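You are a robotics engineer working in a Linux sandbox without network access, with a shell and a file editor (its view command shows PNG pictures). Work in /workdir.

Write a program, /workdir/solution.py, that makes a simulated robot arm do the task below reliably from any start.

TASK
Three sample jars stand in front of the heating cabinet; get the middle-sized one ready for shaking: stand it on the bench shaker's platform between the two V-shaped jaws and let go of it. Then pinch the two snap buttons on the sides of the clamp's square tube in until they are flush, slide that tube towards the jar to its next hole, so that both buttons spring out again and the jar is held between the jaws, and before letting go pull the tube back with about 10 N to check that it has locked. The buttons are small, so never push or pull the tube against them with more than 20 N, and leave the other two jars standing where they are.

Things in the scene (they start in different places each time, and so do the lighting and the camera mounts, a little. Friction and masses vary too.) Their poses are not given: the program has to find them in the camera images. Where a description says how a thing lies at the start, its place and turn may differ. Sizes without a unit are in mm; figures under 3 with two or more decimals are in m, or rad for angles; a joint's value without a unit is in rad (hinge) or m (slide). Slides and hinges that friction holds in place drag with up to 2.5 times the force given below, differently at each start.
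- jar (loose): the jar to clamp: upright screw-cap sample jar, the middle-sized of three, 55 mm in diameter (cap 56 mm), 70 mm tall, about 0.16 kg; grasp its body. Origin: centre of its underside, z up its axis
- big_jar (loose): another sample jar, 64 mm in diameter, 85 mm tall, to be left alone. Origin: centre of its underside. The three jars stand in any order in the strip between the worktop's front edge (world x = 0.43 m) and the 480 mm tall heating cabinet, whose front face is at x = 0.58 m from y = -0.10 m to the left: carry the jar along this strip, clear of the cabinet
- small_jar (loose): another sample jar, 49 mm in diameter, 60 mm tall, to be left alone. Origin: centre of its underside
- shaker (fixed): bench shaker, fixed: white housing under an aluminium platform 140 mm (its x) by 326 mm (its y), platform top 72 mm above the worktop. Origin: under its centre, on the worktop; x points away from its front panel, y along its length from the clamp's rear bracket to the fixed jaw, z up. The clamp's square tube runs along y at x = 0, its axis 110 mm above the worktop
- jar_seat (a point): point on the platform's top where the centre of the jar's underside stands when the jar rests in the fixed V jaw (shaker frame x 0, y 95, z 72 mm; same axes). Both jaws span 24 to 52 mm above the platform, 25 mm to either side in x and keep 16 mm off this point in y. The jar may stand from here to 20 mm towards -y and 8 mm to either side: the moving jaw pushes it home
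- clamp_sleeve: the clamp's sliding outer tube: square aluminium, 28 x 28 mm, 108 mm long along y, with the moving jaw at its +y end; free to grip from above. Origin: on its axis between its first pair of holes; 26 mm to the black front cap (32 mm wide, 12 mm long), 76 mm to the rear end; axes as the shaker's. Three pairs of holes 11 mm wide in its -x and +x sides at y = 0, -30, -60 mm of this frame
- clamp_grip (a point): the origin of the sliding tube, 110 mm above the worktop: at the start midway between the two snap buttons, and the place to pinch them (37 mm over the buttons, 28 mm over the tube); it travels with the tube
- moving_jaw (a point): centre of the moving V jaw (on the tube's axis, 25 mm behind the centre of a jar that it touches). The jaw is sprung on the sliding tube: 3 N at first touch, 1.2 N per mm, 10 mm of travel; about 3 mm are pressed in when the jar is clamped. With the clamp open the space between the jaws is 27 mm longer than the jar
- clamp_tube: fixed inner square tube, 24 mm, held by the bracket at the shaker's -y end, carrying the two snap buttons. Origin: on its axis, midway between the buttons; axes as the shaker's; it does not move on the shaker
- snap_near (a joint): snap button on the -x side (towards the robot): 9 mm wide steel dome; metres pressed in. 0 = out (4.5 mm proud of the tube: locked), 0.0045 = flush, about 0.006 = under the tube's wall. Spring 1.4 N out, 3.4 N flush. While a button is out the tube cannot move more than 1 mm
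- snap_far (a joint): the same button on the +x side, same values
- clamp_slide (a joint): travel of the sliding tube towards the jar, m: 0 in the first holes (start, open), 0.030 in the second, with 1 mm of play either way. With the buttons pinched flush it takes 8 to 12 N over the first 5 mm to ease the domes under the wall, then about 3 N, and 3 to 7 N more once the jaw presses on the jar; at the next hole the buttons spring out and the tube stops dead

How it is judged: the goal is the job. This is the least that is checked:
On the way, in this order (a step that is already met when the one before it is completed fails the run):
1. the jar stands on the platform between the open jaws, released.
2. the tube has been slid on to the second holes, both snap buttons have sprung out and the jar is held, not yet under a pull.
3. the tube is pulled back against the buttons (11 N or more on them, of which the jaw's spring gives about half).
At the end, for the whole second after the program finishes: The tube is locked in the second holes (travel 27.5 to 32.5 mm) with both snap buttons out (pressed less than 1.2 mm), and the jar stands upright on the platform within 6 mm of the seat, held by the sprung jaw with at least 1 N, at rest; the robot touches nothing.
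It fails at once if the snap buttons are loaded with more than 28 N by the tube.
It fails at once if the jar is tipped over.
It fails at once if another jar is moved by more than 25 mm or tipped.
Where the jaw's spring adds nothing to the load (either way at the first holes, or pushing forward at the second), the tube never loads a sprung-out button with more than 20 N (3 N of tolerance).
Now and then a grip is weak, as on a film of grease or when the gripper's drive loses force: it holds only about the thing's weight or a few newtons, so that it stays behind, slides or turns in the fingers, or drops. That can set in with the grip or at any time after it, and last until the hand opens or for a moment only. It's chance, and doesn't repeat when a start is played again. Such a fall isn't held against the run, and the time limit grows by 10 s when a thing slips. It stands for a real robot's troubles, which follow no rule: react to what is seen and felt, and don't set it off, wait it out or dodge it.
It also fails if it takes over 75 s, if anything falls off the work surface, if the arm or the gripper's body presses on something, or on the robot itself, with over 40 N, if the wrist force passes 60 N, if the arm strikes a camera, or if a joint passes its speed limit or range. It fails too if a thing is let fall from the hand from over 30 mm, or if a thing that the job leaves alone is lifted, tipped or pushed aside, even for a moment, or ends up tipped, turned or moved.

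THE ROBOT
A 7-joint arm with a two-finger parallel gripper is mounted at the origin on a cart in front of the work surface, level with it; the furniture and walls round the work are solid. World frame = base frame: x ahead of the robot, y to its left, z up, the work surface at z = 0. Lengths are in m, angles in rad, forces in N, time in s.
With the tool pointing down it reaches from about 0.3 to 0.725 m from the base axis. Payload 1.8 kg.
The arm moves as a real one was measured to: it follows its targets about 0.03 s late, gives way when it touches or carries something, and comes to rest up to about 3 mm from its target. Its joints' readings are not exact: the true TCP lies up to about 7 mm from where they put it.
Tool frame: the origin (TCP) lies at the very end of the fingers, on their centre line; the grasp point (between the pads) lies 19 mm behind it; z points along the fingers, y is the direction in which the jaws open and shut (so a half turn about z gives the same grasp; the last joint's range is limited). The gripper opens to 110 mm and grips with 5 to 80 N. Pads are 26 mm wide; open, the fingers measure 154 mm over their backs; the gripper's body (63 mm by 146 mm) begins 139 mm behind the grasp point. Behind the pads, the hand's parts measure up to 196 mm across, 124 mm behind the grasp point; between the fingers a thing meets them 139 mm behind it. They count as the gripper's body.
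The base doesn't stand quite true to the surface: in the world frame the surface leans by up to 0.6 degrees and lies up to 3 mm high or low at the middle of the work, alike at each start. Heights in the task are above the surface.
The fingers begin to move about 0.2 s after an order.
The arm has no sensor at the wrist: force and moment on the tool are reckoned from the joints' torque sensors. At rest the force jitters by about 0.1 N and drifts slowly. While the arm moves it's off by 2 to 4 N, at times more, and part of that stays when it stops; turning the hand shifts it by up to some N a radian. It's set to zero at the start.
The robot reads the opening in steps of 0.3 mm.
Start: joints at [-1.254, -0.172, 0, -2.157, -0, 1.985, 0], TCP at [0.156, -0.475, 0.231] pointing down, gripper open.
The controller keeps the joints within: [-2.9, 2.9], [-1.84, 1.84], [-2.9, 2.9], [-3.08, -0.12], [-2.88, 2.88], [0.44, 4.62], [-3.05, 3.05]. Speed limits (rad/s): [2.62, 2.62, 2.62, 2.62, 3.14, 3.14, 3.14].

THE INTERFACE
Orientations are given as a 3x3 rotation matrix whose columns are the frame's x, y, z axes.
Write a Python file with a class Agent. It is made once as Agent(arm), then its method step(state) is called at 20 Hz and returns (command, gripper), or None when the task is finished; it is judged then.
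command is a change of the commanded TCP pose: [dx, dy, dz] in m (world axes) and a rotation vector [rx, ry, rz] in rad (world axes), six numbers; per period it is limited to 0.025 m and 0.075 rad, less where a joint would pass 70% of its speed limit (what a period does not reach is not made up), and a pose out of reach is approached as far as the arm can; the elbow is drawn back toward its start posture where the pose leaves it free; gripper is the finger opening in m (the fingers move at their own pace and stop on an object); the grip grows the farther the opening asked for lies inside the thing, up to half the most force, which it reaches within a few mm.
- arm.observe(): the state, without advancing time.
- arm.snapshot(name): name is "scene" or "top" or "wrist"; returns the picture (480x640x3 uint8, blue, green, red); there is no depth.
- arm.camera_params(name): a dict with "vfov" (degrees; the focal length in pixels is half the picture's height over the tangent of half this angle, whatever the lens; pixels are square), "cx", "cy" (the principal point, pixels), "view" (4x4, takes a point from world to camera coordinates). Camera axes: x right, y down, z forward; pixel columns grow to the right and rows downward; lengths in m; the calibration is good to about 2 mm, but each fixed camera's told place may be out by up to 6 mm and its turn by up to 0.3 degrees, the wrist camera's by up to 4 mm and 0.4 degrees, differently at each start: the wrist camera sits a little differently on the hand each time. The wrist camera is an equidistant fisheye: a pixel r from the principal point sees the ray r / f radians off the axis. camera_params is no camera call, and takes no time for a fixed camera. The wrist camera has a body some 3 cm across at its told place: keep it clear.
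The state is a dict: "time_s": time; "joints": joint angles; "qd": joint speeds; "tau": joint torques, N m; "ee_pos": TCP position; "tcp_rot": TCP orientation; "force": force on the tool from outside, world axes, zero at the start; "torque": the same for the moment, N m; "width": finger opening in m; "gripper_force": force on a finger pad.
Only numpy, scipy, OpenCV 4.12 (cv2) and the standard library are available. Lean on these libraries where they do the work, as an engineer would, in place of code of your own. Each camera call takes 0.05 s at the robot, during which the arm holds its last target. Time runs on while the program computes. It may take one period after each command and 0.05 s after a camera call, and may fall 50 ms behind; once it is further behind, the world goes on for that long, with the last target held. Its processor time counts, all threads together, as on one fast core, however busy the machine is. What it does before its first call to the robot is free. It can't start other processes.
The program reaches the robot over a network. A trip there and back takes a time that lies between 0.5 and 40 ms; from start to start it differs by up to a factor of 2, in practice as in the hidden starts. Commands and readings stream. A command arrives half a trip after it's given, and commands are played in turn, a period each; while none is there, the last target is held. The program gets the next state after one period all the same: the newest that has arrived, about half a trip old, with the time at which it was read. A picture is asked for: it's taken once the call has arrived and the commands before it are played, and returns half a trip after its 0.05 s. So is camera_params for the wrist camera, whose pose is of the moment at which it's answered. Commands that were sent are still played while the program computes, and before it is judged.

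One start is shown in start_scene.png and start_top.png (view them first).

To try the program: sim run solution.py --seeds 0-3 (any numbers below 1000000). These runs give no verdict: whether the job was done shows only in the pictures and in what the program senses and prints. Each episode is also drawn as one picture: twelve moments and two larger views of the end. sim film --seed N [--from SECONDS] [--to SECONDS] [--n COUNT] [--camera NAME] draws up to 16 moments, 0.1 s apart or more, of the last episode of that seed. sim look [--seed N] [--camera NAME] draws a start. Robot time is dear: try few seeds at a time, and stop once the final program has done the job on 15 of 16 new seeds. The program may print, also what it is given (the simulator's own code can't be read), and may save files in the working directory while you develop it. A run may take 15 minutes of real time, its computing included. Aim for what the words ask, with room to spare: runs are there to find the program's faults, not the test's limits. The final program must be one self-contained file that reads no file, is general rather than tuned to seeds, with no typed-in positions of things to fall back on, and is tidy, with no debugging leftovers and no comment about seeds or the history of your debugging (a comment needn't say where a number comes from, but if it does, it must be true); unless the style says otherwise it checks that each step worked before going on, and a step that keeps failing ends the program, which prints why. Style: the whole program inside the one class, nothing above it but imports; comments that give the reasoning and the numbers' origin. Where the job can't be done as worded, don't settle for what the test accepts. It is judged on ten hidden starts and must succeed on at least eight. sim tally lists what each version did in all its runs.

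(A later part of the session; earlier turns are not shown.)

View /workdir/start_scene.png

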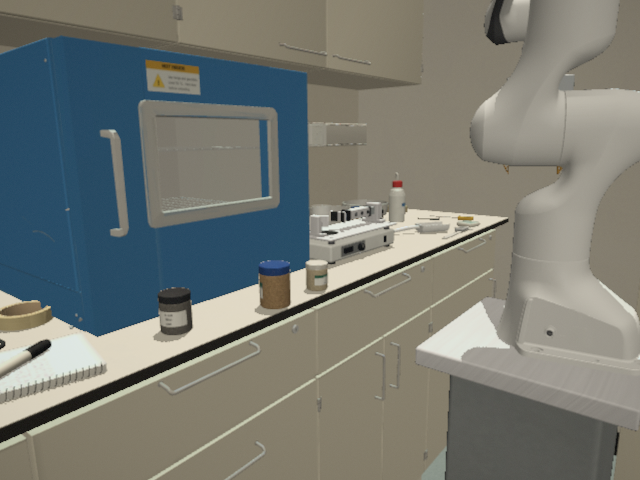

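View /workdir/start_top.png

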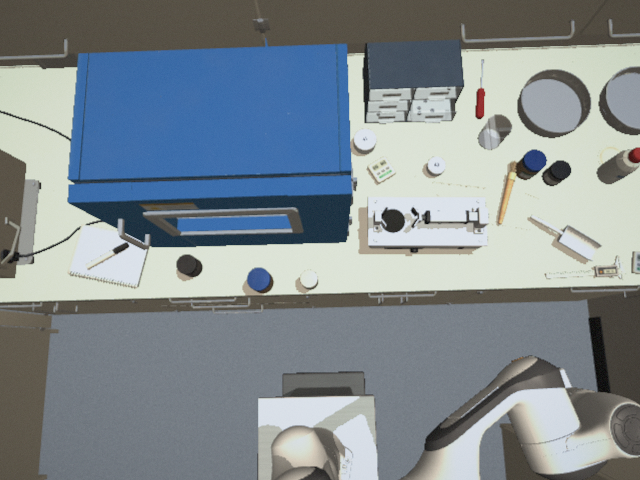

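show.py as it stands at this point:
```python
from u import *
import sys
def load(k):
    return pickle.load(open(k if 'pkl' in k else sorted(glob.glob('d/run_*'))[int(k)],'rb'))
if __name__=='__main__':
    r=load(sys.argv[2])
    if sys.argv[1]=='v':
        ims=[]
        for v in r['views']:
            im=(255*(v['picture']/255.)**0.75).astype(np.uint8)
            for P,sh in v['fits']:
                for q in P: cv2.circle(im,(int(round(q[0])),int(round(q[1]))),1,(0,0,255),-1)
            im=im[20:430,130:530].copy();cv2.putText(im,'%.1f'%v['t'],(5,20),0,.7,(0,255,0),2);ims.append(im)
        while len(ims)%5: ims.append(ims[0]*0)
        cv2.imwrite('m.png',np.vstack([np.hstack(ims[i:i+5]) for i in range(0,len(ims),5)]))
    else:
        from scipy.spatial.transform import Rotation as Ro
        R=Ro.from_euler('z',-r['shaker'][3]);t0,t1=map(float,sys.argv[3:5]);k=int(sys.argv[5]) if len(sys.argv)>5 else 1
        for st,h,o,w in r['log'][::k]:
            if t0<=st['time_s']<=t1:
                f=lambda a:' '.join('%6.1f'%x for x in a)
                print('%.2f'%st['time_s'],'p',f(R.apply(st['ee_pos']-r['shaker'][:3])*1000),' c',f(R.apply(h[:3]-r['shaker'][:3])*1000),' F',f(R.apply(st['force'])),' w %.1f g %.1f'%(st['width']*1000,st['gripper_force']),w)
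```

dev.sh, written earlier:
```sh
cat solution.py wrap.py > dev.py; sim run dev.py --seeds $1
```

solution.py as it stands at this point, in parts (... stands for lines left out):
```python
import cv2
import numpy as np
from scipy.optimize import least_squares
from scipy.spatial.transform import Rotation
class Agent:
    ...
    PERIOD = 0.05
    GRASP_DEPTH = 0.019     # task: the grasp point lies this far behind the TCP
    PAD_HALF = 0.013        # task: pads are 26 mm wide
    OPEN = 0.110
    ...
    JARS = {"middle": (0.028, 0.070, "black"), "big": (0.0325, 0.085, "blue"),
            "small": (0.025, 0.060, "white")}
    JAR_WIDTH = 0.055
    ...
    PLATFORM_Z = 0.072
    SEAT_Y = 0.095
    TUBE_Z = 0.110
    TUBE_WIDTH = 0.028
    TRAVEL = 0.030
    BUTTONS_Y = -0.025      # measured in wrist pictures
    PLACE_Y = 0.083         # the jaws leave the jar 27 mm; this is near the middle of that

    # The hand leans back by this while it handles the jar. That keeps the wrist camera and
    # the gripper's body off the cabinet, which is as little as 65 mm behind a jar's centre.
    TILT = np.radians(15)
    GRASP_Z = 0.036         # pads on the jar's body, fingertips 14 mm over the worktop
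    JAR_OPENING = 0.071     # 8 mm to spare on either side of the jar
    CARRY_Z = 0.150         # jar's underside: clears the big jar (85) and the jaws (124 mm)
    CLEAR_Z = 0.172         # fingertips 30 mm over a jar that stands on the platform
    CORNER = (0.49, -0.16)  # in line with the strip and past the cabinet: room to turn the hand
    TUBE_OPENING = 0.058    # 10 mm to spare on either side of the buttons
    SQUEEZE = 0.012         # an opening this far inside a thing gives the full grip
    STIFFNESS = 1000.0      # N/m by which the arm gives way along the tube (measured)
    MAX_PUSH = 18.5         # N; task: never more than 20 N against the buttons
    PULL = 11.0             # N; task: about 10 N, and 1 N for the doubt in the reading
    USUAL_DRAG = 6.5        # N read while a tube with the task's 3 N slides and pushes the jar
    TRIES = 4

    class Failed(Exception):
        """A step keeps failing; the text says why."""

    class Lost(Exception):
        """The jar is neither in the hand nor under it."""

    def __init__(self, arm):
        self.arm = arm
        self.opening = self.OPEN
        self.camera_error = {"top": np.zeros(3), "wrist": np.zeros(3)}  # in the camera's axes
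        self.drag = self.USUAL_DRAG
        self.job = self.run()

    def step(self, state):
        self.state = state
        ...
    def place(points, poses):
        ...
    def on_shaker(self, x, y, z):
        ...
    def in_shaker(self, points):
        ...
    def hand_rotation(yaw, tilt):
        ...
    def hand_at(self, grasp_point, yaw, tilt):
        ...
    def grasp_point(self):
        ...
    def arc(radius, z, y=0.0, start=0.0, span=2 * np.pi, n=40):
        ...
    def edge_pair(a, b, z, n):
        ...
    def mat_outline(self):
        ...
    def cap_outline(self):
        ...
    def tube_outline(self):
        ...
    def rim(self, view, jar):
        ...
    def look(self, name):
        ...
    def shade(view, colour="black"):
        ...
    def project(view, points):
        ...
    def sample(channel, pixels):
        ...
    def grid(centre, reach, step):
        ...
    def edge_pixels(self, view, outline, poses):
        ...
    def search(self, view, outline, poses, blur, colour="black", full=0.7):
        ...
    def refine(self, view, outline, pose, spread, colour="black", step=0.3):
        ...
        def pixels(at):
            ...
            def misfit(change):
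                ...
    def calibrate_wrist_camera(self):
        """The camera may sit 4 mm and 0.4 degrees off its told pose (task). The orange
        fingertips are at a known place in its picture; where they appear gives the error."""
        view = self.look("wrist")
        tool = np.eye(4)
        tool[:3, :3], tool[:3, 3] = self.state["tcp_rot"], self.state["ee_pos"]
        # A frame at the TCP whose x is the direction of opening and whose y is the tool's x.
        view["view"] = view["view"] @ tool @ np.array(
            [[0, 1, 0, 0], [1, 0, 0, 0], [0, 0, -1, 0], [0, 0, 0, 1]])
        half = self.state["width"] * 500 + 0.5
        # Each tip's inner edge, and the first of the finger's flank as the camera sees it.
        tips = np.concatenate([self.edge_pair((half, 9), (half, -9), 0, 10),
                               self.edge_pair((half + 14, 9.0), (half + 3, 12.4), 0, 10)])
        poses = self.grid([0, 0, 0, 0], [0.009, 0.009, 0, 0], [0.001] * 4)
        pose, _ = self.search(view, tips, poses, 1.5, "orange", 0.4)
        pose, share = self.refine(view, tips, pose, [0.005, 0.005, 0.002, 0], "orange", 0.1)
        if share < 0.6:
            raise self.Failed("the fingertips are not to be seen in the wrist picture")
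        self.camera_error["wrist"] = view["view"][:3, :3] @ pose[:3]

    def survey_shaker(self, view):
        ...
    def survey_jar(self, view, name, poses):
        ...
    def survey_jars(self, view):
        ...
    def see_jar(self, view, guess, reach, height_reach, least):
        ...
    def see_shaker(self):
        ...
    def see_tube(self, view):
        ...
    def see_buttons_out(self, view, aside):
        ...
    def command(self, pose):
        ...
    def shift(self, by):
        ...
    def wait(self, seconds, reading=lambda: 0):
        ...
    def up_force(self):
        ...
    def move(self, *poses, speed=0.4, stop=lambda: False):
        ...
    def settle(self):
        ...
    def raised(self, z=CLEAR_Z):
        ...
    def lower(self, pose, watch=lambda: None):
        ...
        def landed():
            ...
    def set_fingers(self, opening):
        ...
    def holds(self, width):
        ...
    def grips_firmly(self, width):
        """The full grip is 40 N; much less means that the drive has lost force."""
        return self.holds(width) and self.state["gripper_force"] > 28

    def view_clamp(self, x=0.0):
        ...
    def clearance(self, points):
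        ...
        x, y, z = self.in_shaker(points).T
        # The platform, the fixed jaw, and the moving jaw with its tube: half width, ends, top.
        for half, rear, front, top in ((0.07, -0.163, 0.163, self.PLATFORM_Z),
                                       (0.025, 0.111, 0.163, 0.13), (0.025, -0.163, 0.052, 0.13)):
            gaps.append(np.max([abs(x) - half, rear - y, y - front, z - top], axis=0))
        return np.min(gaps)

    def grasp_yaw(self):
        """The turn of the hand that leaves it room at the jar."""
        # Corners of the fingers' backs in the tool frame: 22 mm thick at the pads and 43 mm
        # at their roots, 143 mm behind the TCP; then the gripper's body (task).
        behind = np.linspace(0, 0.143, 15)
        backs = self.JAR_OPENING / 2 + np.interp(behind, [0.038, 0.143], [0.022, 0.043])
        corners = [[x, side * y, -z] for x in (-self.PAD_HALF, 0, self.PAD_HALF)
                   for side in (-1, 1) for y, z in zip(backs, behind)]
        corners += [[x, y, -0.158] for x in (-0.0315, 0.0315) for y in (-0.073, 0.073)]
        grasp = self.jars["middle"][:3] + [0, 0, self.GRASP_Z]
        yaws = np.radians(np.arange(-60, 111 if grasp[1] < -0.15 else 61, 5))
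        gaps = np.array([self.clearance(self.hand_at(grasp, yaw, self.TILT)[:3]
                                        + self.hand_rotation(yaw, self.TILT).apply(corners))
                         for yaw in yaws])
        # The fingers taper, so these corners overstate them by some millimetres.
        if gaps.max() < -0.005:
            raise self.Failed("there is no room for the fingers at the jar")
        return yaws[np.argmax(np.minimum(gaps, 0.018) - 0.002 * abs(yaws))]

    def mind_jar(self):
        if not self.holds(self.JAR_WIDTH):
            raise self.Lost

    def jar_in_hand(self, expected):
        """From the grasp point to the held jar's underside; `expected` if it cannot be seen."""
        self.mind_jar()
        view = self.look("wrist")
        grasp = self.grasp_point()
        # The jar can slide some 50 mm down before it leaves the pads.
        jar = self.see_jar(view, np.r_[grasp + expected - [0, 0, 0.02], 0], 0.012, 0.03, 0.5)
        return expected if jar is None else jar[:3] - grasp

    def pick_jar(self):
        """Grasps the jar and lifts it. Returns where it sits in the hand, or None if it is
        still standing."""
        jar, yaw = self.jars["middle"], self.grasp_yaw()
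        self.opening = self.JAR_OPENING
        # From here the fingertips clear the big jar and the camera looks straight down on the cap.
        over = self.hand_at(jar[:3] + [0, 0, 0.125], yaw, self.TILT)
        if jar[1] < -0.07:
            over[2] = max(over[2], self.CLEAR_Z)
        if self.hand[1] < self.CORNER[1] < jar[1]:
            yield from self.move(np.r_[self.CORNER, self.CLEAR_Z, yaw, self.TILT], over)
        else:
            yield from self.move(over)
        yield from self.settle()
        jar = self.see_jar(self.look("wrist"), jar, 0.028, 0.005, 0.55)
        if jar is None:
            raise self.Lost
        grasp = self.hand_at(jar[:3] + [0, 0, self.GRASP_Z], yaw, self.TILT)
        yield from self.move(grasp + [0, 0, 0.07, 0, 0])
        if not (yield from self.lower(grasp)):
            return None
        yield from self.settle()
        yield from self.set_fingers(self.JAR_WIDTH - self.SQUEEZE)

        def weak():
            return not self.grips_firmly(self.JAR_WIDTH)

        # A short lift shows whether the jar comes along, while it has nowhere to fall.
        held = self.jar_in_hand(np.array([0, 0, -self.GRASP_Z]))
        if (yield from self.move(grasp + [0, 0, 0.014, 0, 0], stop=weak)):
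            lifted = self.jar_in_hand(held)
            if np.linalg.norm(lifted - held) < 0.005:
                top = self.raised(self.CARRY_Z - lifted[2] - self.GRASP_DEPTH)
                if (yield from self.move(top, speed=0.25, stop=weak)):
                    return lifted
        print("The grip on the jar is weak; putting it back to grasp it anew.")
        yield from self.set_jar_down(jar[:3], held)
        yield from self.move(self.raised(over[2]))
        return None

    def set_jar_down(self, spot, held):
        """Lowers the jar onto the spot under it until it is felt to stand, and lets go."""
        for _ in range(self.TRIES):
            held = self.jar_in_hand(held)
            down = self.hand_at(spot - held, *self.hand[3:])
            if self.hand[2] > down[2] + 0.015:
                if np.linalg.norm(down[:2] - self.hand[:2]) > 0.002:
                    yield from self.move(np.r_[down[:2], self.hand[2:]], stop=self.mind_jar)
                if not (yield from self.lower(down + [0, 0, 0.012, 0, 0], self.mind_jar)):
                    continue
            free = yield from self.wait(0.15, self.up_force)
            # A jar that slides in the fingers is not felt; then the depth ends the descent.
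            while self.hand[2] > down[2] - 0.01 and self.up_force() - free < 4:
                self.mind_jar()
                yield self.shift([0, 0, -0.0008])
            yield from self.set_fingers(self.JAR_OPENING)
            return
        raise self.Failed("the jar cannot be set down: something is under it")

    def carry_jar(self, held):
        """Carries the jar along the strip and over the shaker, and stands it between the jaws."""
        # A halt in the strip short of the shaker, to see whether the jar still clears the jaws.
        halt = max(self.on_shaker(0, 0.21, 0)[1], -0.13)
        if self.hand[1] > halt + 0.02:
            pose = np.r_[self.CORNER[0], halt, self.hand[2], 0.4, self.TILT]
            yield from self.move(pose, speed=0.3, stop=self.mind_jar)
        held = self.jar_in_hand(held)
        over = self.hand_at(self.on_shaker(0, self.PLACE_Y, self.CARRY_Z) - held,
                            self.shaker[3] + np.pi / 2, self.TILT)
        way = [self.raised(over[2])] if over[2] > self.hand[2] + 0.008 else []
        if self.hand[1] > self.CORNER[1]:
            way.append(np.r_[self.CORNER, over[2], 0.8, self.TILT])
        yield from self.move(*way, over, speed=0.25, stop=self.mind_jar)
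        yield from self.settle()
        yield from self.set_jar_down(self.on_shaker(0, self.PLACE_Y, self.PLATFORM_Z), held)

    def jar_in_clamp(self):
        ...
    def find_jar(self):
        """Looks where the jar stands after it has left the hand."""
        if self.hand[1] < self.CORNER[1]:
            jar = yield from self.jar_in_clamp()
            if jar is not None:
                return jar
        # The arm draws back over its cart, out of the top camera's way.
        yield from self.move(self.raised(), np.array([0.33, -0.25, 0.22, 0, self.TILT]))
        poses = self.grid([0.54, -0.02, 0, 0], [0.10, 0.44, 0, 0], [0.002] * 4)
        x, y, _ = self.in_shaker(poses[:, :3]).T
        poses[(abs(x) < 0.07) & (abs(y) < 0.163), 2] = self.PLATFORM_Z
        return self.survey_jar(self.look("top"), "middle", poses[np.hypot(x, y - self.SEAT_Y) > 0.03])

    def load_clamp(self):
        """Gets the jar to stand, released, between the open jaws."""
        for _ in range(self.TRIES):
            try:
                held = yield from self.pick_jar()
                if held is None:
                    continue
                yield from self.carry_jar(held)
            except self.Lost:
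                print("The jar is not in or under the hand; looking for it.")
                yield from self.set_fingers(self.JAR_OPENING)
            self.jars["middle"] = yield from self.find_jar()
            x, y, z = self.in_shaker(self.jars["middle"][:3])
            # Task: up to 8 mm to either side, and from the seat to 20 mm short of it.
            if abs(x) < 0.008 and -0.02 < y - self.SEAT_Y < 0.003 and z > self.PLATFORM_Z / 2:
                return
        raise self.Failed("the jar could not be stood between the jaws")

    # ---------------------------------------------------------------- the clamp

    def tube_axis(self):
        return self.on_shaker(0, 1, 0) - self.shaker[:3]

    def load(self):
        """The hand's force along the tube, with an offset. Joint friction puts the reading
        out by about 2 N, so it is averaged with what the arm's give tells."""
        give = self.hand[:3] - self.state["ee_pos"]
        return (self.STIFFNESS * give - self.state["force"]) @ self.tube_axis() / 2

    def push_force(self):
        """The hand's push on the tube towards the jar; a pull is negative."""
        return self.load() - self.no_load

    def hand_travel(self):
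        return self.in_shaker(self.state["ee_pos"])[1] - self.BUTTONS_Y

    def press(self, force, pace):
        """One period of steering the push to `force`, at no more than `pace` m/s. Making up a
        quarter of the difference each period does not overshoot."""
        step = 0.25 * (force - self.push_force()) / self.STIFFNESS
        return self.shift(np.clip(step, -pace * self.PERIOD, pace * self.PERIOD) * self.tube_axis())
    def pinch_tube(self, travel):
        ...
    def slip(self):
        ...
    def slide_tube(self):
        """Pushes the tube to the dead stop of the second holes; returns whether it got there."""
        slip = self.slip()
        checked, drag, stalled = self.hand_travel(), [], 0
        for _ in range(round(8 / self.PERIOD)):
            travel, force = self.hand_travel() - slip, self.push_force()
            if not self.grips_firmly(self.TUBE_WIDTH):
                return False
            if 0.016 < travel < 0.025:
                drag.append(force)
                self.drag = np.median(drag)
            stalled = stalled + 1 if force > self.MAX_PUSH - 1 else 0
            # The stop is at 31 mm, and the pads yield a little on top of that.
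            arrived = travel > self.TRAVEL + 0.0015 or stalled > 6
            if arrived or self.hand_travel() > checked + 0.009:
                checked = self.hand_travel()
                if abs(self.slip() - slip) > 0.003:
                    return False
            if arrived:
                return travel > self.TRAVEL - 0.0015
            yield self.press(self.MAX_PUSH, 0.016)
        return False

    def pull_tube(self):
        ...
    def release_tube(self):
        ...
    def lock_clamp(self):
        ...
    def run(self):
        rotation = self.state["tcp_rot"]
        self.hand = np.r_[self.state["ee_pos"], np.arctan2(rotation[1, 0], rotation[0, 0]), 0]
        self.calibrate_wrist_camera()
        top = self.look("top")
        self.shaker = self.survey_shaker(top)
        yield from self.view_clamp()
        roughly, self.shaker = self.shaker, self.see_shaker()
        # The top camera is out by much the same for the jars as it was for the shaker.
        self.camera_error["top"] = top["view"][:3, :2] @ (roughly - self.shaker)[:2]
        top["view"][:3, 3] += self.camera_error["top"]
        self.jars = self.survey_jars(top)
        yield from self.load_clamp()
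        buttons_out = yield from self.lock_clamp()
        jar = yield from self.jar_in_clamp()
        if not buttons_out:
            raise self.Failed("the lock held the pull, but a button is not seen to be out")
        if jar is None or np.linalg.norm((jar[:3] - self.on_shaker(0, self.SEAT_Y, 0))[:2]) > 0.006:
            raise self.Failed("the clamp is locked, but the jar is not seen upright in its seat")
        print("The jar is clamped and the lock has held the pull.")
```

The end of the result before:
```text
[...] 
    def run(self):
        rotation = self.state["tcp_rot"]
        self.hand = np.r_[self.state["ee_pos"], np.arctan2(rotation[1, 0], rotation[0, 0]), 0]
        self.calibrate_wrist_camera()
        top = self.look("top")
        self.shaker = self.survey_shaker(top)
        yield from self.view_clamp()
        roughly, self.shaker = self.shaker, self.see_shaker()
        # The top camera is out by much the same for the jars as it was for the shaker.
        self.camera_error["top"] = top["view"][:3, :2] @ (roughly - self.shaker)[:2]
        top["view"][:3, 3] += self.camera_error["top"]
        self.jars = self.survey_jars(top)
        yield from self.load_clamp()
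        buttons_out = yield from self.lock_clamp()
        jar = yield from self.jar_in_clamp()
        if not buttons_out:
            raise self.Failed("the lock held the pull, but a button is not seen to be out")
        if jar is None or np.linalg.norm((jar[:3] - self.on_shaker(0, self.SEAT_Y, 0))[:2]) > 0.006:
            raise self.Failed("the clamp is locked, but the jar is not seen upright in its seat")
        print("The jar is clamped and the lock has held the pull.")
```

```bash
cd /workdir; python3 - <<'E'
s=open('solution.py').read()
def rep(a,b):
    global s
    assert s.count(a)==1,a
    s=s.replace(a,b)
a=s.index('    def pick_jar');b=s.index('    def set_jar_down')
s=s[:a]+'''    def reach_jar(self):
        """Brings the open fingers round the standing jar; returns the jar's exact pose."""
        jar, yaw = self.jars["middle"], self.grasp_yaw()
        self.opening = self.JAR_OPENING
        # From here the fingertips clear the big jar and the camera looks straight down on the
        # cap. Past the end of the strip they must clear the shaker too.
        over = self.hand_at(jar[:3] + [0, 0, 0.125], yaw, self.TILT)
        if jar[1] < -0.07:
            over[2] = max(over[2], self.CLEAR_Z)
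        if self.hand[1] < self.CORNER[1] < jar[1]:
            yield from self.move(np.r_[self.CORNER, self.CLEAR_Z, yaw, self.TILT], over)
        else:
            yield from self.move(over)
        yield from self.settle()
        jar = self.see_jar(self.look("wrist"), jar, 0.028, 0.005, 0.55)
        if jar is None:
            raise self.Lost
        grasp = self.hand_at(jar[:3] + [0, 0, self.GRASP_Z], yaw, self.TILT)
        yield from self.move(grasp + [0, 0, 0.07, 0, 0])
        if not (yield from self.lower(grasp)):
            raise self.Lost
        return jar

    def lift_jar(self, jar):
        """Grasps the jar and lifts it to the carrying height; returns where it sits in the hand."""
        def weak():
            return not self.grips_firmly(self.JAR_WIDTH)

        for _ in range(self.TRIES + 1):
            yield from self.settle()
            yield from self.set_fingers(self.JAR_WIDTH - self.SQUEEZE)
            held = self.jar_in_hand(np.array([0, 0, -self.GRASP_Z]))
            # A short lift shows whether the jar comes along, while it has nowhere to fall.
            if (yield from self.move(self.hand + [0, 0, 0.014, 0, 0], stop=weak)):
                lifted = self.jar_in_hand(held)
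                if np.linalg.norm(lifted - held) < 0.003:
                    top = self.raised(self.CARRY_Z - lifted[2] - self.GRASP_DEPTH)
                    if (yield from self.move(top, speed=0.25, stop=weak)):
                        return lifted
            print("The grip on the jar is weak; putting it back to grasp it anew.")
            yield from self.set_jar_down(jar[:3], held)
            jar = self.see_jar(self.look("wrist"), jar, 0.012, 0, 0.5)
            if jar is None:
                raise self.Lost
            yield from self.move(self.hand_at(jar[:3] + [0, 0, self.GRASP_Z], *self.hand[3:]))
        raise self.Failed("the jar keeps slipping from the fingers")

'''+s[b:]
rep('''                held = yield from self.pick_jar()
                if held is None:
                    continue
                yield from self.carry_jar(held)
''','''                jar = yield from self.reach_jar()
                held = yield from self.lift_jar(jar)
                yield from self.carry_jar(held)
''')
rep('The jar is not in or under the hand; looking for it.','The jar is not where the hand expects it; looking for it.')
rep('"""The jar is neither in the hand nor under it."""','"""The jar is not in the hand, or not where the hand reaches for it."""')
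rep('self.state["gripper_force"] > 28','self.state["gripper_force"] > 36')
rep('The full grip is 40 N; much less means','The full grip is 40 N (task); less means')
rep('[0.10, 0.44, 0, 0], [0.002] * 4)','[0.10, 0.44, 0, 0], [0.003] * 4)')
rep('self.hand[2] > down[2] - 0.01 and','self.hand[2] > down[2] - 0.008 and')
rep("which is as little as 65 mm behind a jar's centre","which may be only 60 mm behind a jar's centre")
rep('''        half = self.state["width"] * 500 + 0.5
        # Each tip's inner edge, and the first of the finger's flank as the camera sees it.
''','''        # Each tip's inner edge and the start of its flank, in mm, as measured in pictures.
        half = self.state["width"] * 1000 / 2 + 0.5
''')
rep('''        # The arm draws back over its cart, out of the top camera's way.
        yield from self.move(self.raised(), np.array([0.33, -0.25, 0.22, 0, self.TILT]))
''','''        # The arm draws back from the worktop, out of the top camera's way. The jar may have
        # landed in the strip or on the shaker; the mat is left out, as it looks like a cap.
        yield from self.move(self.raised(), np.array([0.33, -0.25, 0.22, 0, self.TILT]))
''')
rep('''        return self.survey_jar(self.look("top"), "middle", poses[np.hypot(x, y - self.SEAT_Y) > 0.03])
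''','''        off_mat = np.hypot(x, y - self.SEAT_Y) > 0.03
        return self.survey_jar(self.look("top"), "middle", poses[off_mat])
''')
rep('''    def mind_jar(self):
''','''    def mind_jar(self):
        """Breaks off whatever is under way once the jar has left the fingers."""
''')
rep('''        # A halt in the strip short of the shaker, to see whether the jar still clears the jaws.
''','''        # A halt in the strip, short of the platform (which ends at y = 163 mm), to see whether
        # the jar has slid and still clears the jaws. The hand turns a little on each leg.
''')
rep('''            if 0.016 < travel < 0.025:
''','''            if 0.016 < travel < 0.025:  # the domes are under the wall, the jaw not yet pressed
''')
rep('''            if arrived or self.hand_travel() > checked + 0.009:
''','''            # Every 9 mm a picture shows whether the fingers slide along the tube: they would
            # meet its front cap after 15 mm.
            if arrived or self.hand_travel() > checked + 0.009:
''')
rep('''        checked, drag, stalled = self.hand_travel(), [], 0
''','''        checked, drag, stalled = self.hand_travel(), [], 0
''')
rep('''    def tube_axis(self):
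''','''    def tube_axis(self):
        """The direction in which the tube slides towards the jar."""
''')
rep('''    def hand_travel(self):
''','''    def hand_travel(self):
        """How far the hand is past the buttons."""
''')
rep('''    def grasp_yaw(self):
        """The turn of the hand that leaves it room at the jar."""
''','''    def grasp_yaw(self):
        """The least turn of the hand that leaves it 18 mm of room at the jar, or failing that
        the turn that leaves the most."""
''')
rep('''    def __init__(self, arm):
        self.arm = arm
''','''    def __init__(self, arm):
        self.arm = arm
        self.state = self.hand = self.shaker = self.jars = self.no_load = None
''')
open('solution.py','w').write(s)
E
mk(){ (cat solution.py wrap.py; echo "FAULTS=$2"; cat inj.py) > $1.py; }
mk fa "[dict(at='lift_jar/move',after=0,w=0.058,hide=0.0524),dict(at='carry_jar/move',after=0.45,w=0.061,hide=0),dict(at='slide_tube',after=1.5,w=0.0277,hide=0)]"
mk fb "[dict(at='set_jar_down/lower',after=0.35,w=0.061,hide=0)]"
sim run fa.py --seeds 33; sim run fb.py --seeds 13
```

```text
seed 33: ran (45.64 s, 1.94 s of it while the program computed)
  peaks (forces smoothed over 0.04 s; joint_speed as a share of its limit): {'wrist_N': 4.05, 'joint_speed': 0.39}
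  printed:
      shaker [ 0.5768 -0.3026 -0.0008 -0.1109] [ 3.3 -6.2 -0.8 -0.9] share 0.99 mount [-0.7 -2.5 -0.4]
      jars {'middle': [0.505, 0.305, 0.0], 'big': [0.466, 0.134, 0.0], 'small': [0.488, 0.004, 0.0]} yaw 0
      9.8 jar [ 0.6  6.6 -3.6] share [1.0]
         held [ -1.3   0.1 -34.5] t 12.6 g 40.0 share 0.90
      INJECT {'at': 'lift_jar/move', 'after': 0, 'w': 0.058, 'hide': 0.0524, 't': 12.6417, 'on': True} 12.6417
         held [ -1.8  -0.6 -48. ] t 13.6 g 40.0 share 1.00
    The grip on the jar is weak; putting it back to grasp it anew.
         held [ -1.7  -0.6 -48. ] t 13.6 g 40.0 share 1.00
      14.9 set down, jar underside err [-1.7 -0.8 -3. ]
      14.9 jar [-1.1  0.1  0. ] share [0.9]
         held [  0.1   0.1 -35.5] t 16.6 g 40.0 share 0.92
         held [  0.1   0.  -35.5] t 17.6 g 40.0 share 0.88
      INJECT {'at': 'carry_jar/move', 'after': 0.45, 'w': 0.061, 'hide': 0, 't': 18.6917, 'on': True} 19.1417
    The jar is not where the hand expects it; looking for it.
      jars {'middle': [0.479, 0.265, 0.0], 'big': [0.466, 0.134, 0.0], 'small': [0.488, 0.004, 0.0]} yaw 0
      26.4 jar None share [0.3]
    The jar is not where the hand expects it; looking for it.
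      jars {'middle': [0.479, 0.265, 0.0], 'big': [0.466, 0.134, 0.0], 'small': [0.488, 0.004, 0.0]} yaw 0
      33.4 jar None share [0.22]
    The jar is not where the hand expects it; looking for it.
      jars {'middle': [0.479, 0.265, 0.0], 'big': [0.466, 0.134, 0.0], 'small': [0.488, 0.004, 0.0]} yaw 0
      40.2 jar None share [0.23]
    The jar is not where the hand expects it; looking for it.
    Stopped: the jar could not be stood between the jaws
      weak [(19.4, 0.0)]
    saved d/run_1799224067030.pkl t=43.9
seed 33 drawn, picture: /workdir/pics/film_16_33.png
1 run
seed 13: ran (35.68 s, 1.1 s of it while the program computed)
  peaks (forces smoothed over 0.04 s; joint_speed as a share of its limit): {'wrist_N': 13.78, 'joint_speed': 0.51}
  printed:
      shaker [ 0.5194 -0.2917 -0.0021 -0.1052] [-1.1 -7.2 -2.1 -5.2] share 0.97 mount [ 1.7  1.8 -1.6]
      jars {'middle': [0.49, 0.015, 0.0], 'big': [0.488, 0.136, 0.0], 'small': [0.464, 0.27, 0.0]} yaw 0
      8.4 jar [ 1.1  1.3 -0.7] share [1.0]
         held [ -0.5   0.6 -35.6] t 11.2 g 40.0 share 0.87
    The grip on the jar is weak; putting it back to grasp it anew.
         held [ -0.5   0.7 -35.3] t 11.3 g 4.0 share 0.96
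      12.6 set down, jar underside err [-1.  -0.5 -7.6]
      12.6 jar [-0.9 -0.3  0. ] share [1.0]
         held [ -0.7   0.7 -35.1] t 14.4 g 40.0 share 0.83
         held [ -0.7   0.6 -35.1] t 15.3 g 40.0 share 0.83
         held [ -0.8   0.6 -35.6] t 17.4 g 40.0 share 0.83
         held [ -0.7  -0.7 -35.8] t 19.8 g 40.0 share 0.67
      INJECT {'at': 'set_jar_down/lower', 'after': 0.35, 'w': 0.061, 'hide': 0, 't': 19.7667, 'on': True} 20.15
    The jar is not where the hand expects it; looking for it.
      22.9 jar [1.3 6.2 0. ] share [0.5, 0.71]
      29.4 slide True peak1 12.5 drag 5.2 end 14.1 at 32.1
      31.4 pull True -10.9 at 28.6, lag -11.0
         zero after -0.4
      32.4 travel 28.9 share 1.00
      buttons True
      34.3 jar [ 0.6 13.6  0. ] share [0.4, 0.62]
    The jar is clamped and the lock has held the pull.
      weak [(11.4, 3.3), (11.6, 3.3), (11.8, 3.3), (12.0, 3.3)]
    saved d/run_1799224179023.pkl t=34.3
seed 13 drawn, picture: /workdir/pics/film_17_13.png
1 run
```

```bash
cd /workdir; python3 show.py v -2; sim film --seed 33 --from 19.3 --to 20.4 --n 12 --camera scene
```

View /workdir/m.png

```text
picture: /workdir/pics/part_1_33.png
```

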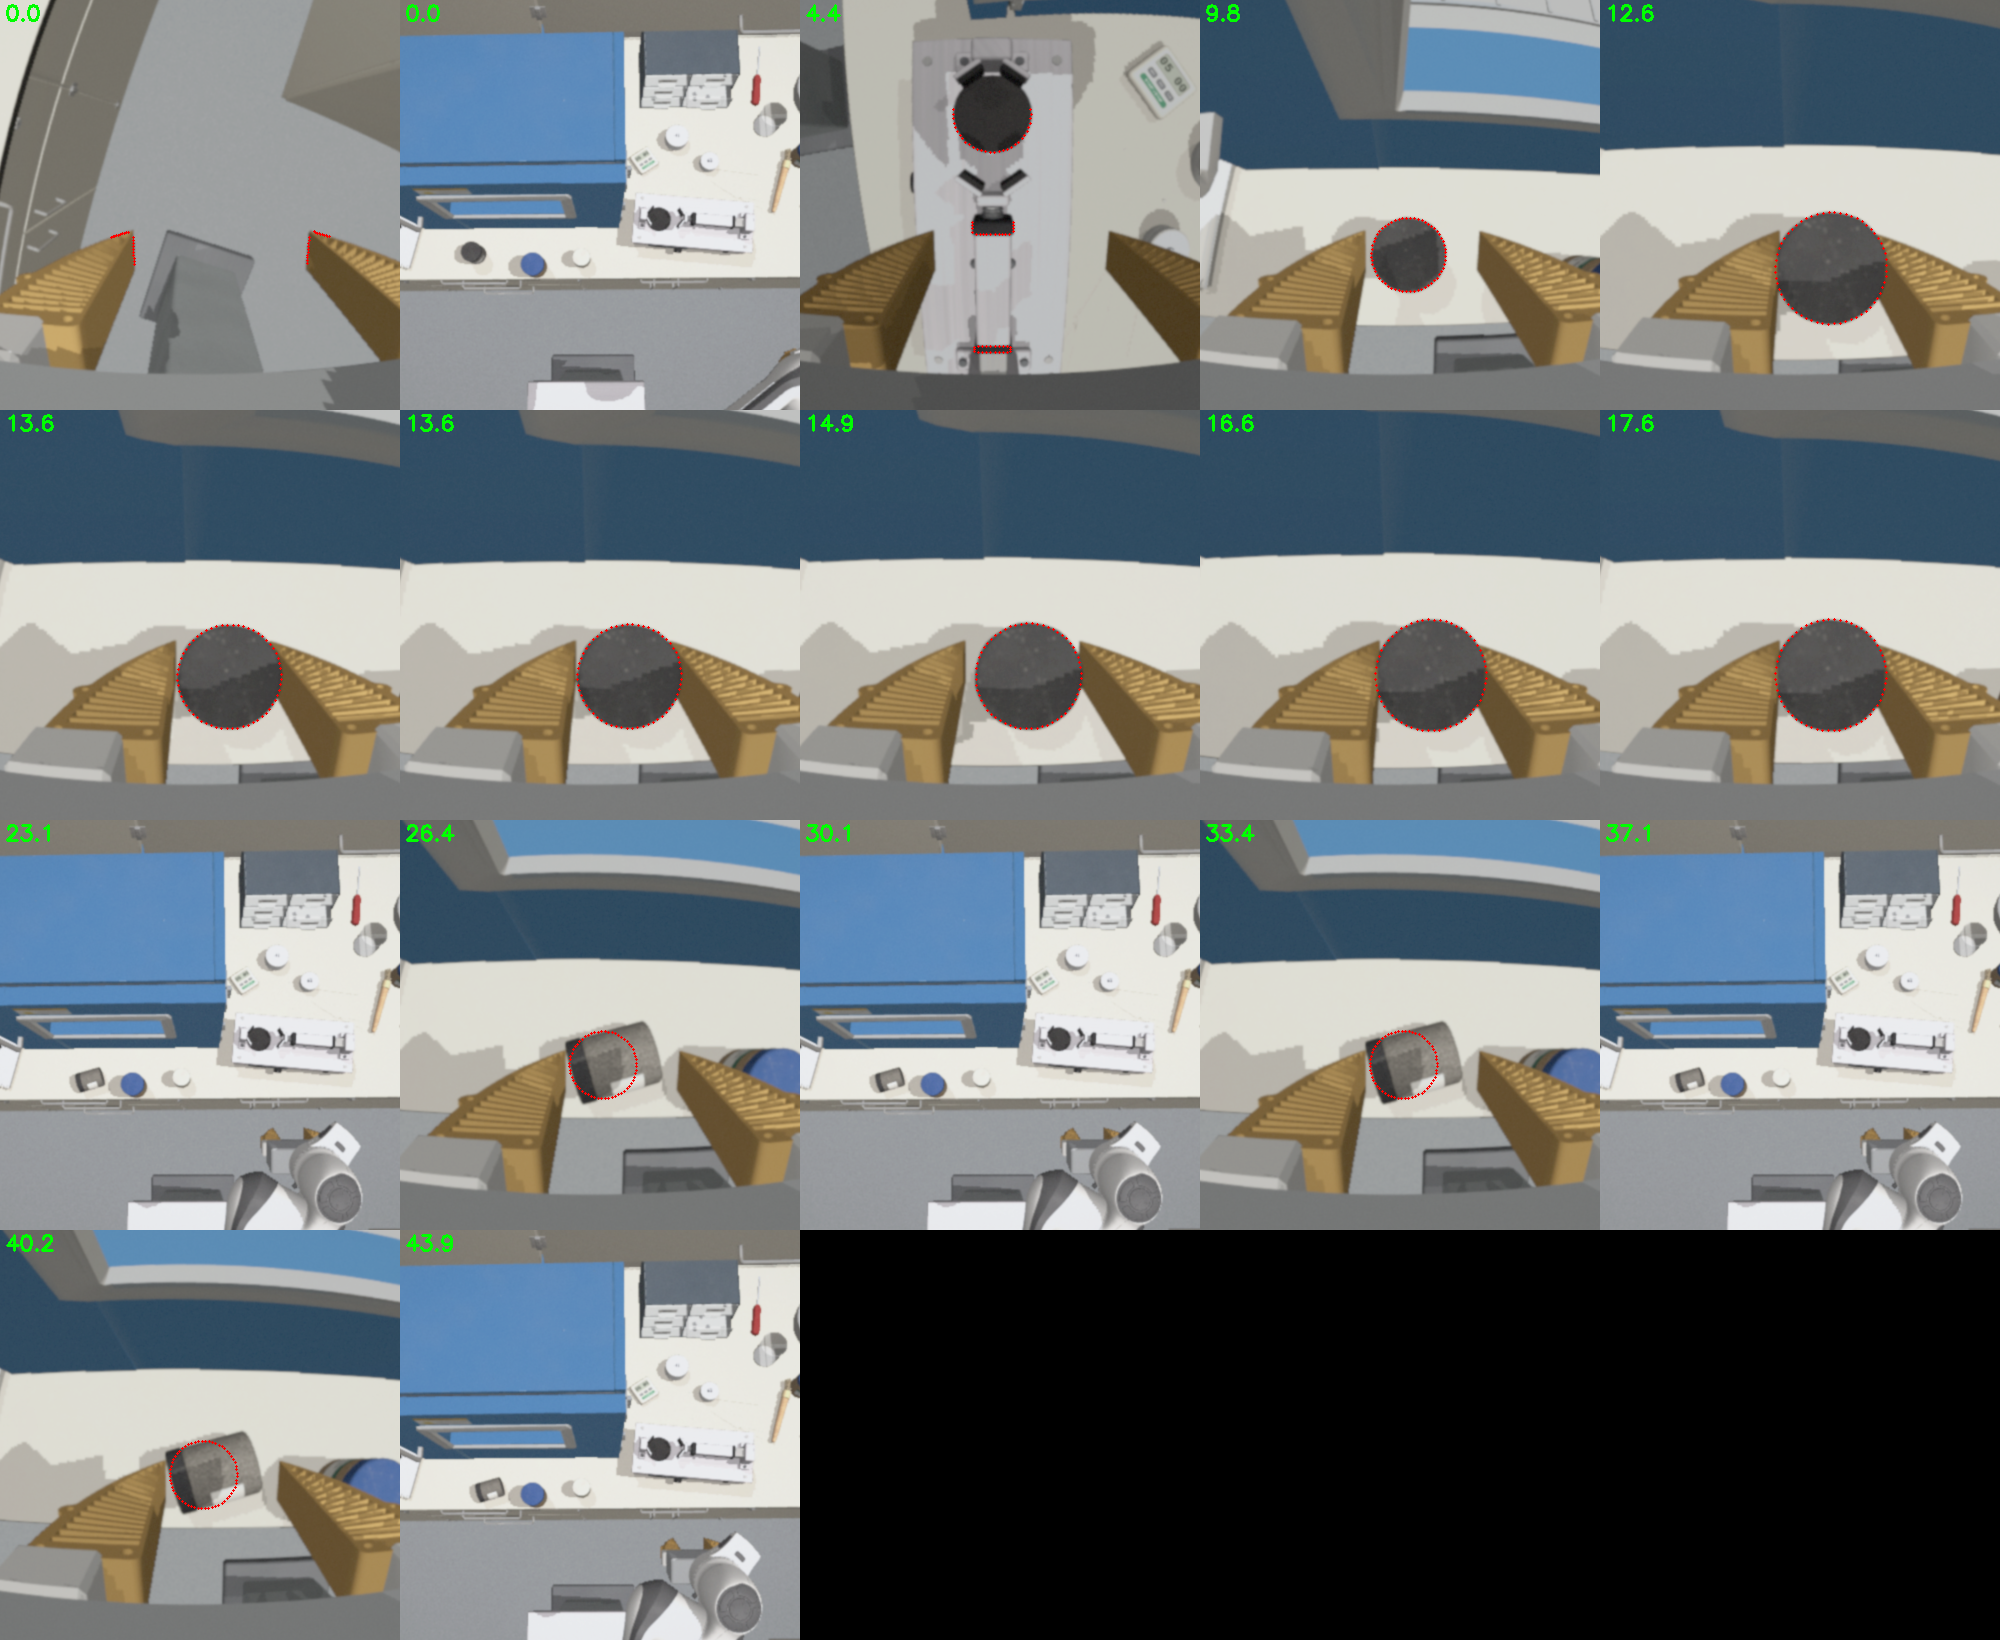

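```bash
cd /workdir; python3 - <<'E'
s=open('solution.py').read()
def rep(a,b):
    global s
    assert s.count(a)==1,a
    s=s.replace(a,b)
rep('''jar, 0.028, 0.005, 0.55)
        if jar is None:
            raise self.Lost
''','''jar, 0.028, 0.005, 0.5)
        if jar is None:
            raise self.Failed("the jar is not standing upright under the hand; it may have tipped")
''')
rep('pose, speed=0.3, stop=self.mind_jar','pose, speed=0.35, stop=self.mind_jar')
open('solution.py','w').write(s)
E
(cat solution.py wrap.py; echo "FAULTS=[dict(at='slide_tube',after=1.5,w=0.0277,hide=0)]"; cat inj.py; cat <<'E'
    def set_jar_down(s,spot,held):
        if spot[2]>0.05 and not hasattr(s,'once'):
            s.once=1; spot=s.on_shaker(0.0105,0.0815,s.PLATFORM_Z)
        yield from super().set_jar_down(spot,held)
E
) > fa.py; sim run fa.py --seeds 73
```

```text
seed 73: ran (60.13 s, 0.99 s of it while the program computed)
  peaks (forces smoothed over 0.04 s; joint_speed as a share of its limit): {'wrist_N': 11.09, 'joint_speed': 0.56}
  printed:
      shaker [ 0.5588 -0.4056  0.0004  0.1876] [  4.   -1.5   0.4 -12.4] share 1.00 mount [-2.2  0.2 -1.4]
      jars {'middle': [0.498, 0.302, 0.0], 'big': [0.48, 0.14, 0.0], 'small': [0.494, -0.008, 0.0]} yaw 0
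      11.0 jar [ 3.1  7.  -3.7] share [1.0]
         held [ -1.   -0.1 -34.2] t 13.8 g 40.0 share 0.88
         held [ -1.1  -0.2 -34.3] t 14.8 g 40.0 share 0.92
         held [ -0.9  -0.2 -33.8] t 18.4 g 40.0 share 0.95
         held [  0.1  -0.9 -33.9] t 21.2 g 40.0 share 0.67
      24.7 set down, jar underside err [-0.2  0.3  1.6]
      26.6 jar [9.8 0.9 0. ] share [0.47, 0.84]
      jars {'middle': [0.553, -0.323, 0.072], 'big': [0.48, 0.14, 0.0], 'small': [0.494, -0.008, 0.0]} yaw -60
      31.4 jar [2.  0.5 6.2] share [0.62]
         held [  0.2   0.2 -38.1] t 34.2 g 40.0 share 0.62
         held [  0.1   0.  -39.6] t 35.3 g 40.0 share 0.72
         held [  0.   -0.  -40.6] t 36.3 g 40.0 share 0.80
         held [ -0.4   0.2 -40.3] t 40.5 g 40.0 share 0.62
      43.1 set down, jar underside err [ 0.2 -1.   1.7]
      44.9 jar [ 0. -1.  0.] share [0.33, 0.77]
      INJECT {'at': 'slide_tube', 'after': 1.5, 'w': 0.0277, 'hide': 0, 't': 47.825, 'on': True} 49.3417
      49.6 slide False peak1 12.0 drag 6.4 end 6.0 at 18.0
         zero after 0.9
      50.5 travel 19.8 share 1.00
    The tube is not locked and tested (20 mm); gripping it anew.
      54.1 slide True peak1 0.0 drag 4.7 end 10.7 at 30.7
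      55.8 pull True -11.0 at 27.7, lag -9.1
         zero after -1.0
      56.8 travel 29.5 share 1.00
      buttons True
      58.7 jar [-3.4 12.1  0. ] share [0.37, 0.51]
    The jar is clamped and the lock has held the pull.
      weak [(49.6, 19.5), (49.8, 3.7)]
    saved d/run_1799224312027.pkl t=58.7
seed 73 drawn, picture: /workdir/pics/film_18_73.png
1 run
```

```bash
cd /workdir; python3 - <<'E'
s=open('solution.py').read()
def rep(a,b):
    global s
    assert s.count(a)==1,a
    s=s.replace(a,b)
rep('''        yaws = np.radians(np.arange(-60, 111 if grasp[1] < -0.15 else 61, 5))
''','''        # Past the cabinet's end, a hand turned to the right would lean back into the cabinet.
        yaws = np.radians(np.arange(0, 111, 5) if grasp[1] < -0.15 else np.arange(-60, 61, 5))
''')
rep('''        print("The jar is clamped and the lock has held the pull.")''','''        print("The jar is clamped in its seat, both buttons are out and the lock has held the pull.")''')
open('solution.py','w').write(s)
E
sed -n 288,436p solution.py; awk 'length>100' solution.py
cat >> wrap.py <<'E'
    def run(s):
        yield from super().run()
        yield from s.move(np.array([0.33,-0.3,0.22,1.2,0.]))
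        a=s.views[1]['picture'].astype(np.float32);v=s.look('top');a=dict(v,picture=a)
        for n,ins,full in (('big',0,.6),('small',.002,.05)):
            r,h,c=s.JARS[n];g=s.grid(s.jars[n],[.008,.008,0,0],[.00025]*4)
            P=[s.search(x,s.arc(r-ins,h),g,.3,c,full)[0] for x in (a,v)];print('  moved',n,((P[1]-P[0])[:2]*1000).round(1))
E
bash dev.sh 11,72
```

```text
        return jars

    def see_jar(self, view, guess, reach, height_reach, least):
        """The upright middle jar near guess in a wrist picture, or None if less than the share
        `least` of its rim is found. The cap's apparent size gives its height."""
        poses = self.grid(guess, [reach, reach, height_reach, 0], [0.002, 0.002, 0.005, 1])
        jar, _ = self.search(view, self.rim(view, guess), poses, 2.0)
        spread = [0.005, 0.005, 0.005 if height_reach else 0, 0]
        jar, share = self.refine(view, self.rim(view, jar), jar, spread)
        return jar if share > least else None

    def see_shaker(self):
        """The shaker's pose to about a millimetre, from over the open clamp."""
        view = self.look("wrist")
        outline = np.concatenate([self.mat_outline(), self.tube_outline()])
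        poses = self.grid(self.shaker, [0.035, 0.035, 0, 0.05], [0.0025, 0.0025, 1, 0.0125])
        pose, _ = self.search(view, outline, poses, 2.5)
        pose, share = self.refine(view, outline, pose, [0.005, 0.005, 0.008, 0.03])
        if share < 0.65:
            raise self.Failed("the clamp is not to be seen in the wrist picture")
        return pose

    def see_tube(self, view):
        """How far the tube lies from its start in the shaker's x and y, by its front cap."""
        outline = self.cap_outline()
        poses = self.grid([0, 0.016, 0, 0], [0.004, 0.022, 0, 0], [0.001] * 4)
        poses = np.c_[self.place(poses[:, :3], self.shaker), np.full(len(poses), self.shaker[3])]
        pose, _ = self.search(view, outline, poses, 1.5)
        pose, share = self.refine(view, outline, pose, [0.003, 0.003, 0, 0])
        if share < 0.45:
            raise self.Failed("the clamp's tube is not to be seen in the wrist picture")
        return self.in_shaker(pose[:3])[:2]

    def see_buttons_out(self, view, aside):
        """Whether both steel domes show beside the tube (task: 9 mm wide, 4.5 mm proud).
        A dome is darker than what lies 8 mm before and behind it."""
        channel = self.shade(view)
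        for side in (-1, 1):
            x = aside + side * (self.TUBE_WIDTH / 2 + np.array([0.0025, 0.003, 0.0035]))
            spots = np.stack(np.meshgrid(x, self.BUTTONS_Y + np.array([-0.008, 0, 0.008]),
                                         self.TUBE_Z), -1)[:, :, 0]
            behind, dome, before = self.sample(
                channel, self.project(view, self.place(spots, self.shaker))).mean(1)
            if min(behind, before) - dome < 0.04:
                return False
        return True

    # ---------------------------------------------------------------- motion

    def command(self, pose):
        """The command that takes the hand's target to pose."""
        turn = self.hand_rotation(*pose[3:]) * self.hand_rotation(*self.hand[3:]).inv()
        change = np.r_[pose[:3] - self.hand[:3], turn.as_rotvec()]
        self.hand = pose
        return change

    def shift(self, by):
        return self.command(self.hand + np.r_[by, 0, 0])

    def wait(self, seconds, reading=lambda: 0):
        """Holds still; returns the mean of the reading meanwhile."""
        values = []
        for _ in range(round(seconds / self.PERIOD)):
            yield np.zeros(6)
            values.append(reading())
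        return np.mean(values)

    def up_force(self):
        return self.state["force"][2]

    def move(self, *poses, speed=0.4, stop=lambda: False):
        """Minimum-jerk moves through the poses at the given top speed, each begun 0.3 s before
        the last one ends. Returns False if stop() ended them early."""
        start = self.hand
        legs = np.diff([start, *poses], axis=0)
        # Top speed is 1.875 times the mean; turns stay under the 1.5 rad/s that a command
        # allows; the arm rings at about 2 Hz, so no leg is shorter than 0.9 s.
        spans = np.maximum(0.9, 1.875 * np.maximum(np.linalg.norm(legs[:, :3], axis=1) / speed,
                                                   np.linalg.norm(legs[:, 3:], axis=1) / 1.35))
        ends = np.cumsum(spans - 0.3) + 0.3
        for t in np.arange(0, ends[-1], self.PERIOD) + self.PERIOD:
            if stop():
                return False
            u = np.clip((t - ends) / spans + 1, 0, 1)
            yield self.command(start + (u ** 3 * (10 - 15 * u + 6 * u * u)) @ legs)
        return True

    def settle(self):
        """Lets the arm come to rest, and makes up what it then lacks of its target."""
        yield from self.wait(0.25)
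        lack = self.hand[:3] - self.state["ee_pos"]
        turn = self.hand_rotation(*self.hand[3:]) * Rotation.from_matrix(self.state["tcp_rot"]).inv()
        if np.linalg.norm(lack) > 0.0015 or turn.magnitude() > 0.01:
            for _ in range(5):
                yield np.r_[lack, turn.as_rotvec()] / 5
            yield from self.wait(0.25)

    def raised(self, z=CLEAR_Z):
        """The hand's pose, lifted to at least z."""
        return np.r_[self.hand[:2], max(z, self.hand[2]), self.hand[3:]]

    def lower(self, pose, watch=lambda: None):
        """Goes down to pose, calling watch() each period. If the hand lands on something, it
        goes back up and returns False."""
        start, free = self.hand, self.up_force()

        def landed():
            watch()
            # Well over the 2 to 4 N by which the reading is off in motion (task).
            return self.up_force() - free > 8

        if (yield from self.move(pose, speed=0.12, stop=landed)):
            return True
        print("The hand met something on its way down.")
        yield from self.move(start)
        return False

    def set_fingers(self, opening):
        """Orders an opening and waits until the fingers have stopped."""
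        self.opening = opening
        yield from self.wait(0.3)
        widths = [self.state["width"]]
        while len(widths) < 30 and (len(widths) < 4 or np.ptp(widths[-4:]) > 0.0004):
            yield np.zeros(6)
            widths.append(self.state["width"])

    def holds(self, width):
        """Whether a thing that wide is between the pads, which yield up to 3 mm (measured)."""
        return -0.005 < self.state["width"] - width < 0.0025

    def grips_firmly(self, width):
        """The full grip is 40 N (task); less means that the drive has lost force."""
        return self.holds(width) and self.state["gripper_force"] > 36

    def view_clamp(self, x=0.0):
        """Brings the camera of the open, upright hand over the clamp, x off its axis. The
        camera sits 21 mm to the side of the TCP."""
        pose = np.r_[self.on_shaker(x + 0.021, 0, self.CLEAR_Z), self.shaker[3] + np.pi / 2, 0]
        if self.hand[2] < self.CLEAR_Z - 0.02:
            yield from self.move(self.raised(), pose)
        else:
            yield from self.move(pose)
        yield from self.wait(0.3)

    # ---------------------------------------------------------------- the jar

    def clearance(self, points):
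        """The least distance from the points to the cabinet, the shaker and the other jars."""
        # The cabinet, with 10 mm for its window frame and 20 mm for the hinges on its side.
        turn = self.hand_rotation(*self.hand[3:]) * Rotation.from_matrix(self.state["tcp_rot"]).inv()
        print("The jar is clamped in its seat, both buttons are out and the lock has held the pull.")
seed 11: ran (36.53 s, 2.18 s of it while the program computed)
  peaks (forces smoothed over 0.04 s; joint_speed as a share of its limit): {'wrist_N': 12.53, 'joint_speed': 0.59}
  printed:
      shaker [ 0.5657 -0.3435 -0.0002 -0.1991] [10.6 -5.4 -0.2  0.9] share 1.00 mount [0.9 4.5 2.4]
      jars {'middle': [0.507, 0.21, 0.0], 'big': [0.502, 0.038, 0.0], 'small': [0.496, 0.126, 0.0]} yaw 40
      9.4 jar [ 2.7  5.3 -2.4] share [1.0]
         held [ -0.3   0.6 -32.9] t 12.3 g 40.0 share 0.92
         held [ -0.3   0.5 -33. ] t 13.3 g 40.0 share 0.94
         held [ -0.1   0.8 -33.2] t 16.4 g 40.0 share 0.92
         held [ -0.6   0.3 -33.5] t 18.9 g 40.0 share 0.74
      21.4 set down, jar underside err [-0.4  0.3  2. ]
      23.3 jar [0.1 1.1 0. ] share [0.27, 0.76]
      29.2 slide True peak1 13.5 drag 6.5 end 11.5 at 31.6
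      31.0 pull True -11.0 at 28.3, lag -10.1
         zero after -1.2
      32.0 travel 29.3 share 1.00
      buttons True
      34.0 jar [ 1.  12.4  0. ] share [0.4, 0.54]
    The jar is clamped in its seat, both buttons are out and the lock has held the pull.
      moved big [0. 0.]
      moved small [ 0.8 -0.5]
      weak []
    saved d/run_1799224407838.pkl t=35.1
seed 72: ran (35.36 s, 1.52 s of it while the program computed)
  peaks (forces smoothed over 0.04 s; joint_speed as a share of its limit): {'wrist_N': 11.83, 'joint_speed': 0.55}
  printed:
      shaker [ 0.5891 -0.3333  0.     -0.1594] [-3.8 -4.5  0.   0.6] share 0.99 mount [ 0.2 -0.  -3.3]
      jars {'middle': [0.515, 0.098, 0.0], 'big': [0.506, 0.3, 0.0], 'small': [0.486, 0.01, 0.0]} yaw 25
      8.2 jar [ 0.9 -0.1 -3. ] share [1.0]
         held [  0.    0.8 -33.9] t 11.2 g 40.0 share 0.89
         held [ -0.    0.8 -33.9] t 12.2 g 40.0 share 0.92
         held [  0.1   1.1 -34.1] t 14.7 g 40.0 share 0.90
         held [ -0.8   0.5 -33.5] t 17.2 g 40.0 share 0.67
      19.8 set down, jar underside err [-0.6  0.4  2.2]
      21.7 jar [-0.6  1.5  0. ] share [0.37, 0.72]
      27.8 slide True peak1 11.4 drag 5.2 end 12.5 at 32.2
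      29.6 pull True -10.9 at 28.7, lag -10.7
         zero after -0.8
      30.7 travel 28.9 share 1.00
      buttons True
      32.6 jar [ 0.7 13.2  0. ] share [0.4, 0.66]
    The jar is clamped in its seat, both buttons are out and the lock has held the pull.
      moved big [-0.2  0. ]
      moved small [ 0.  -0.3]
      weak []
    saved d/run_1799224407649.pkl t=33.8
seed 11 drawn, picture: /workdir/pics/film_20_11.png
seed 72 drawn, picture: /workdir/pics/film_20_72.png
2 run
```

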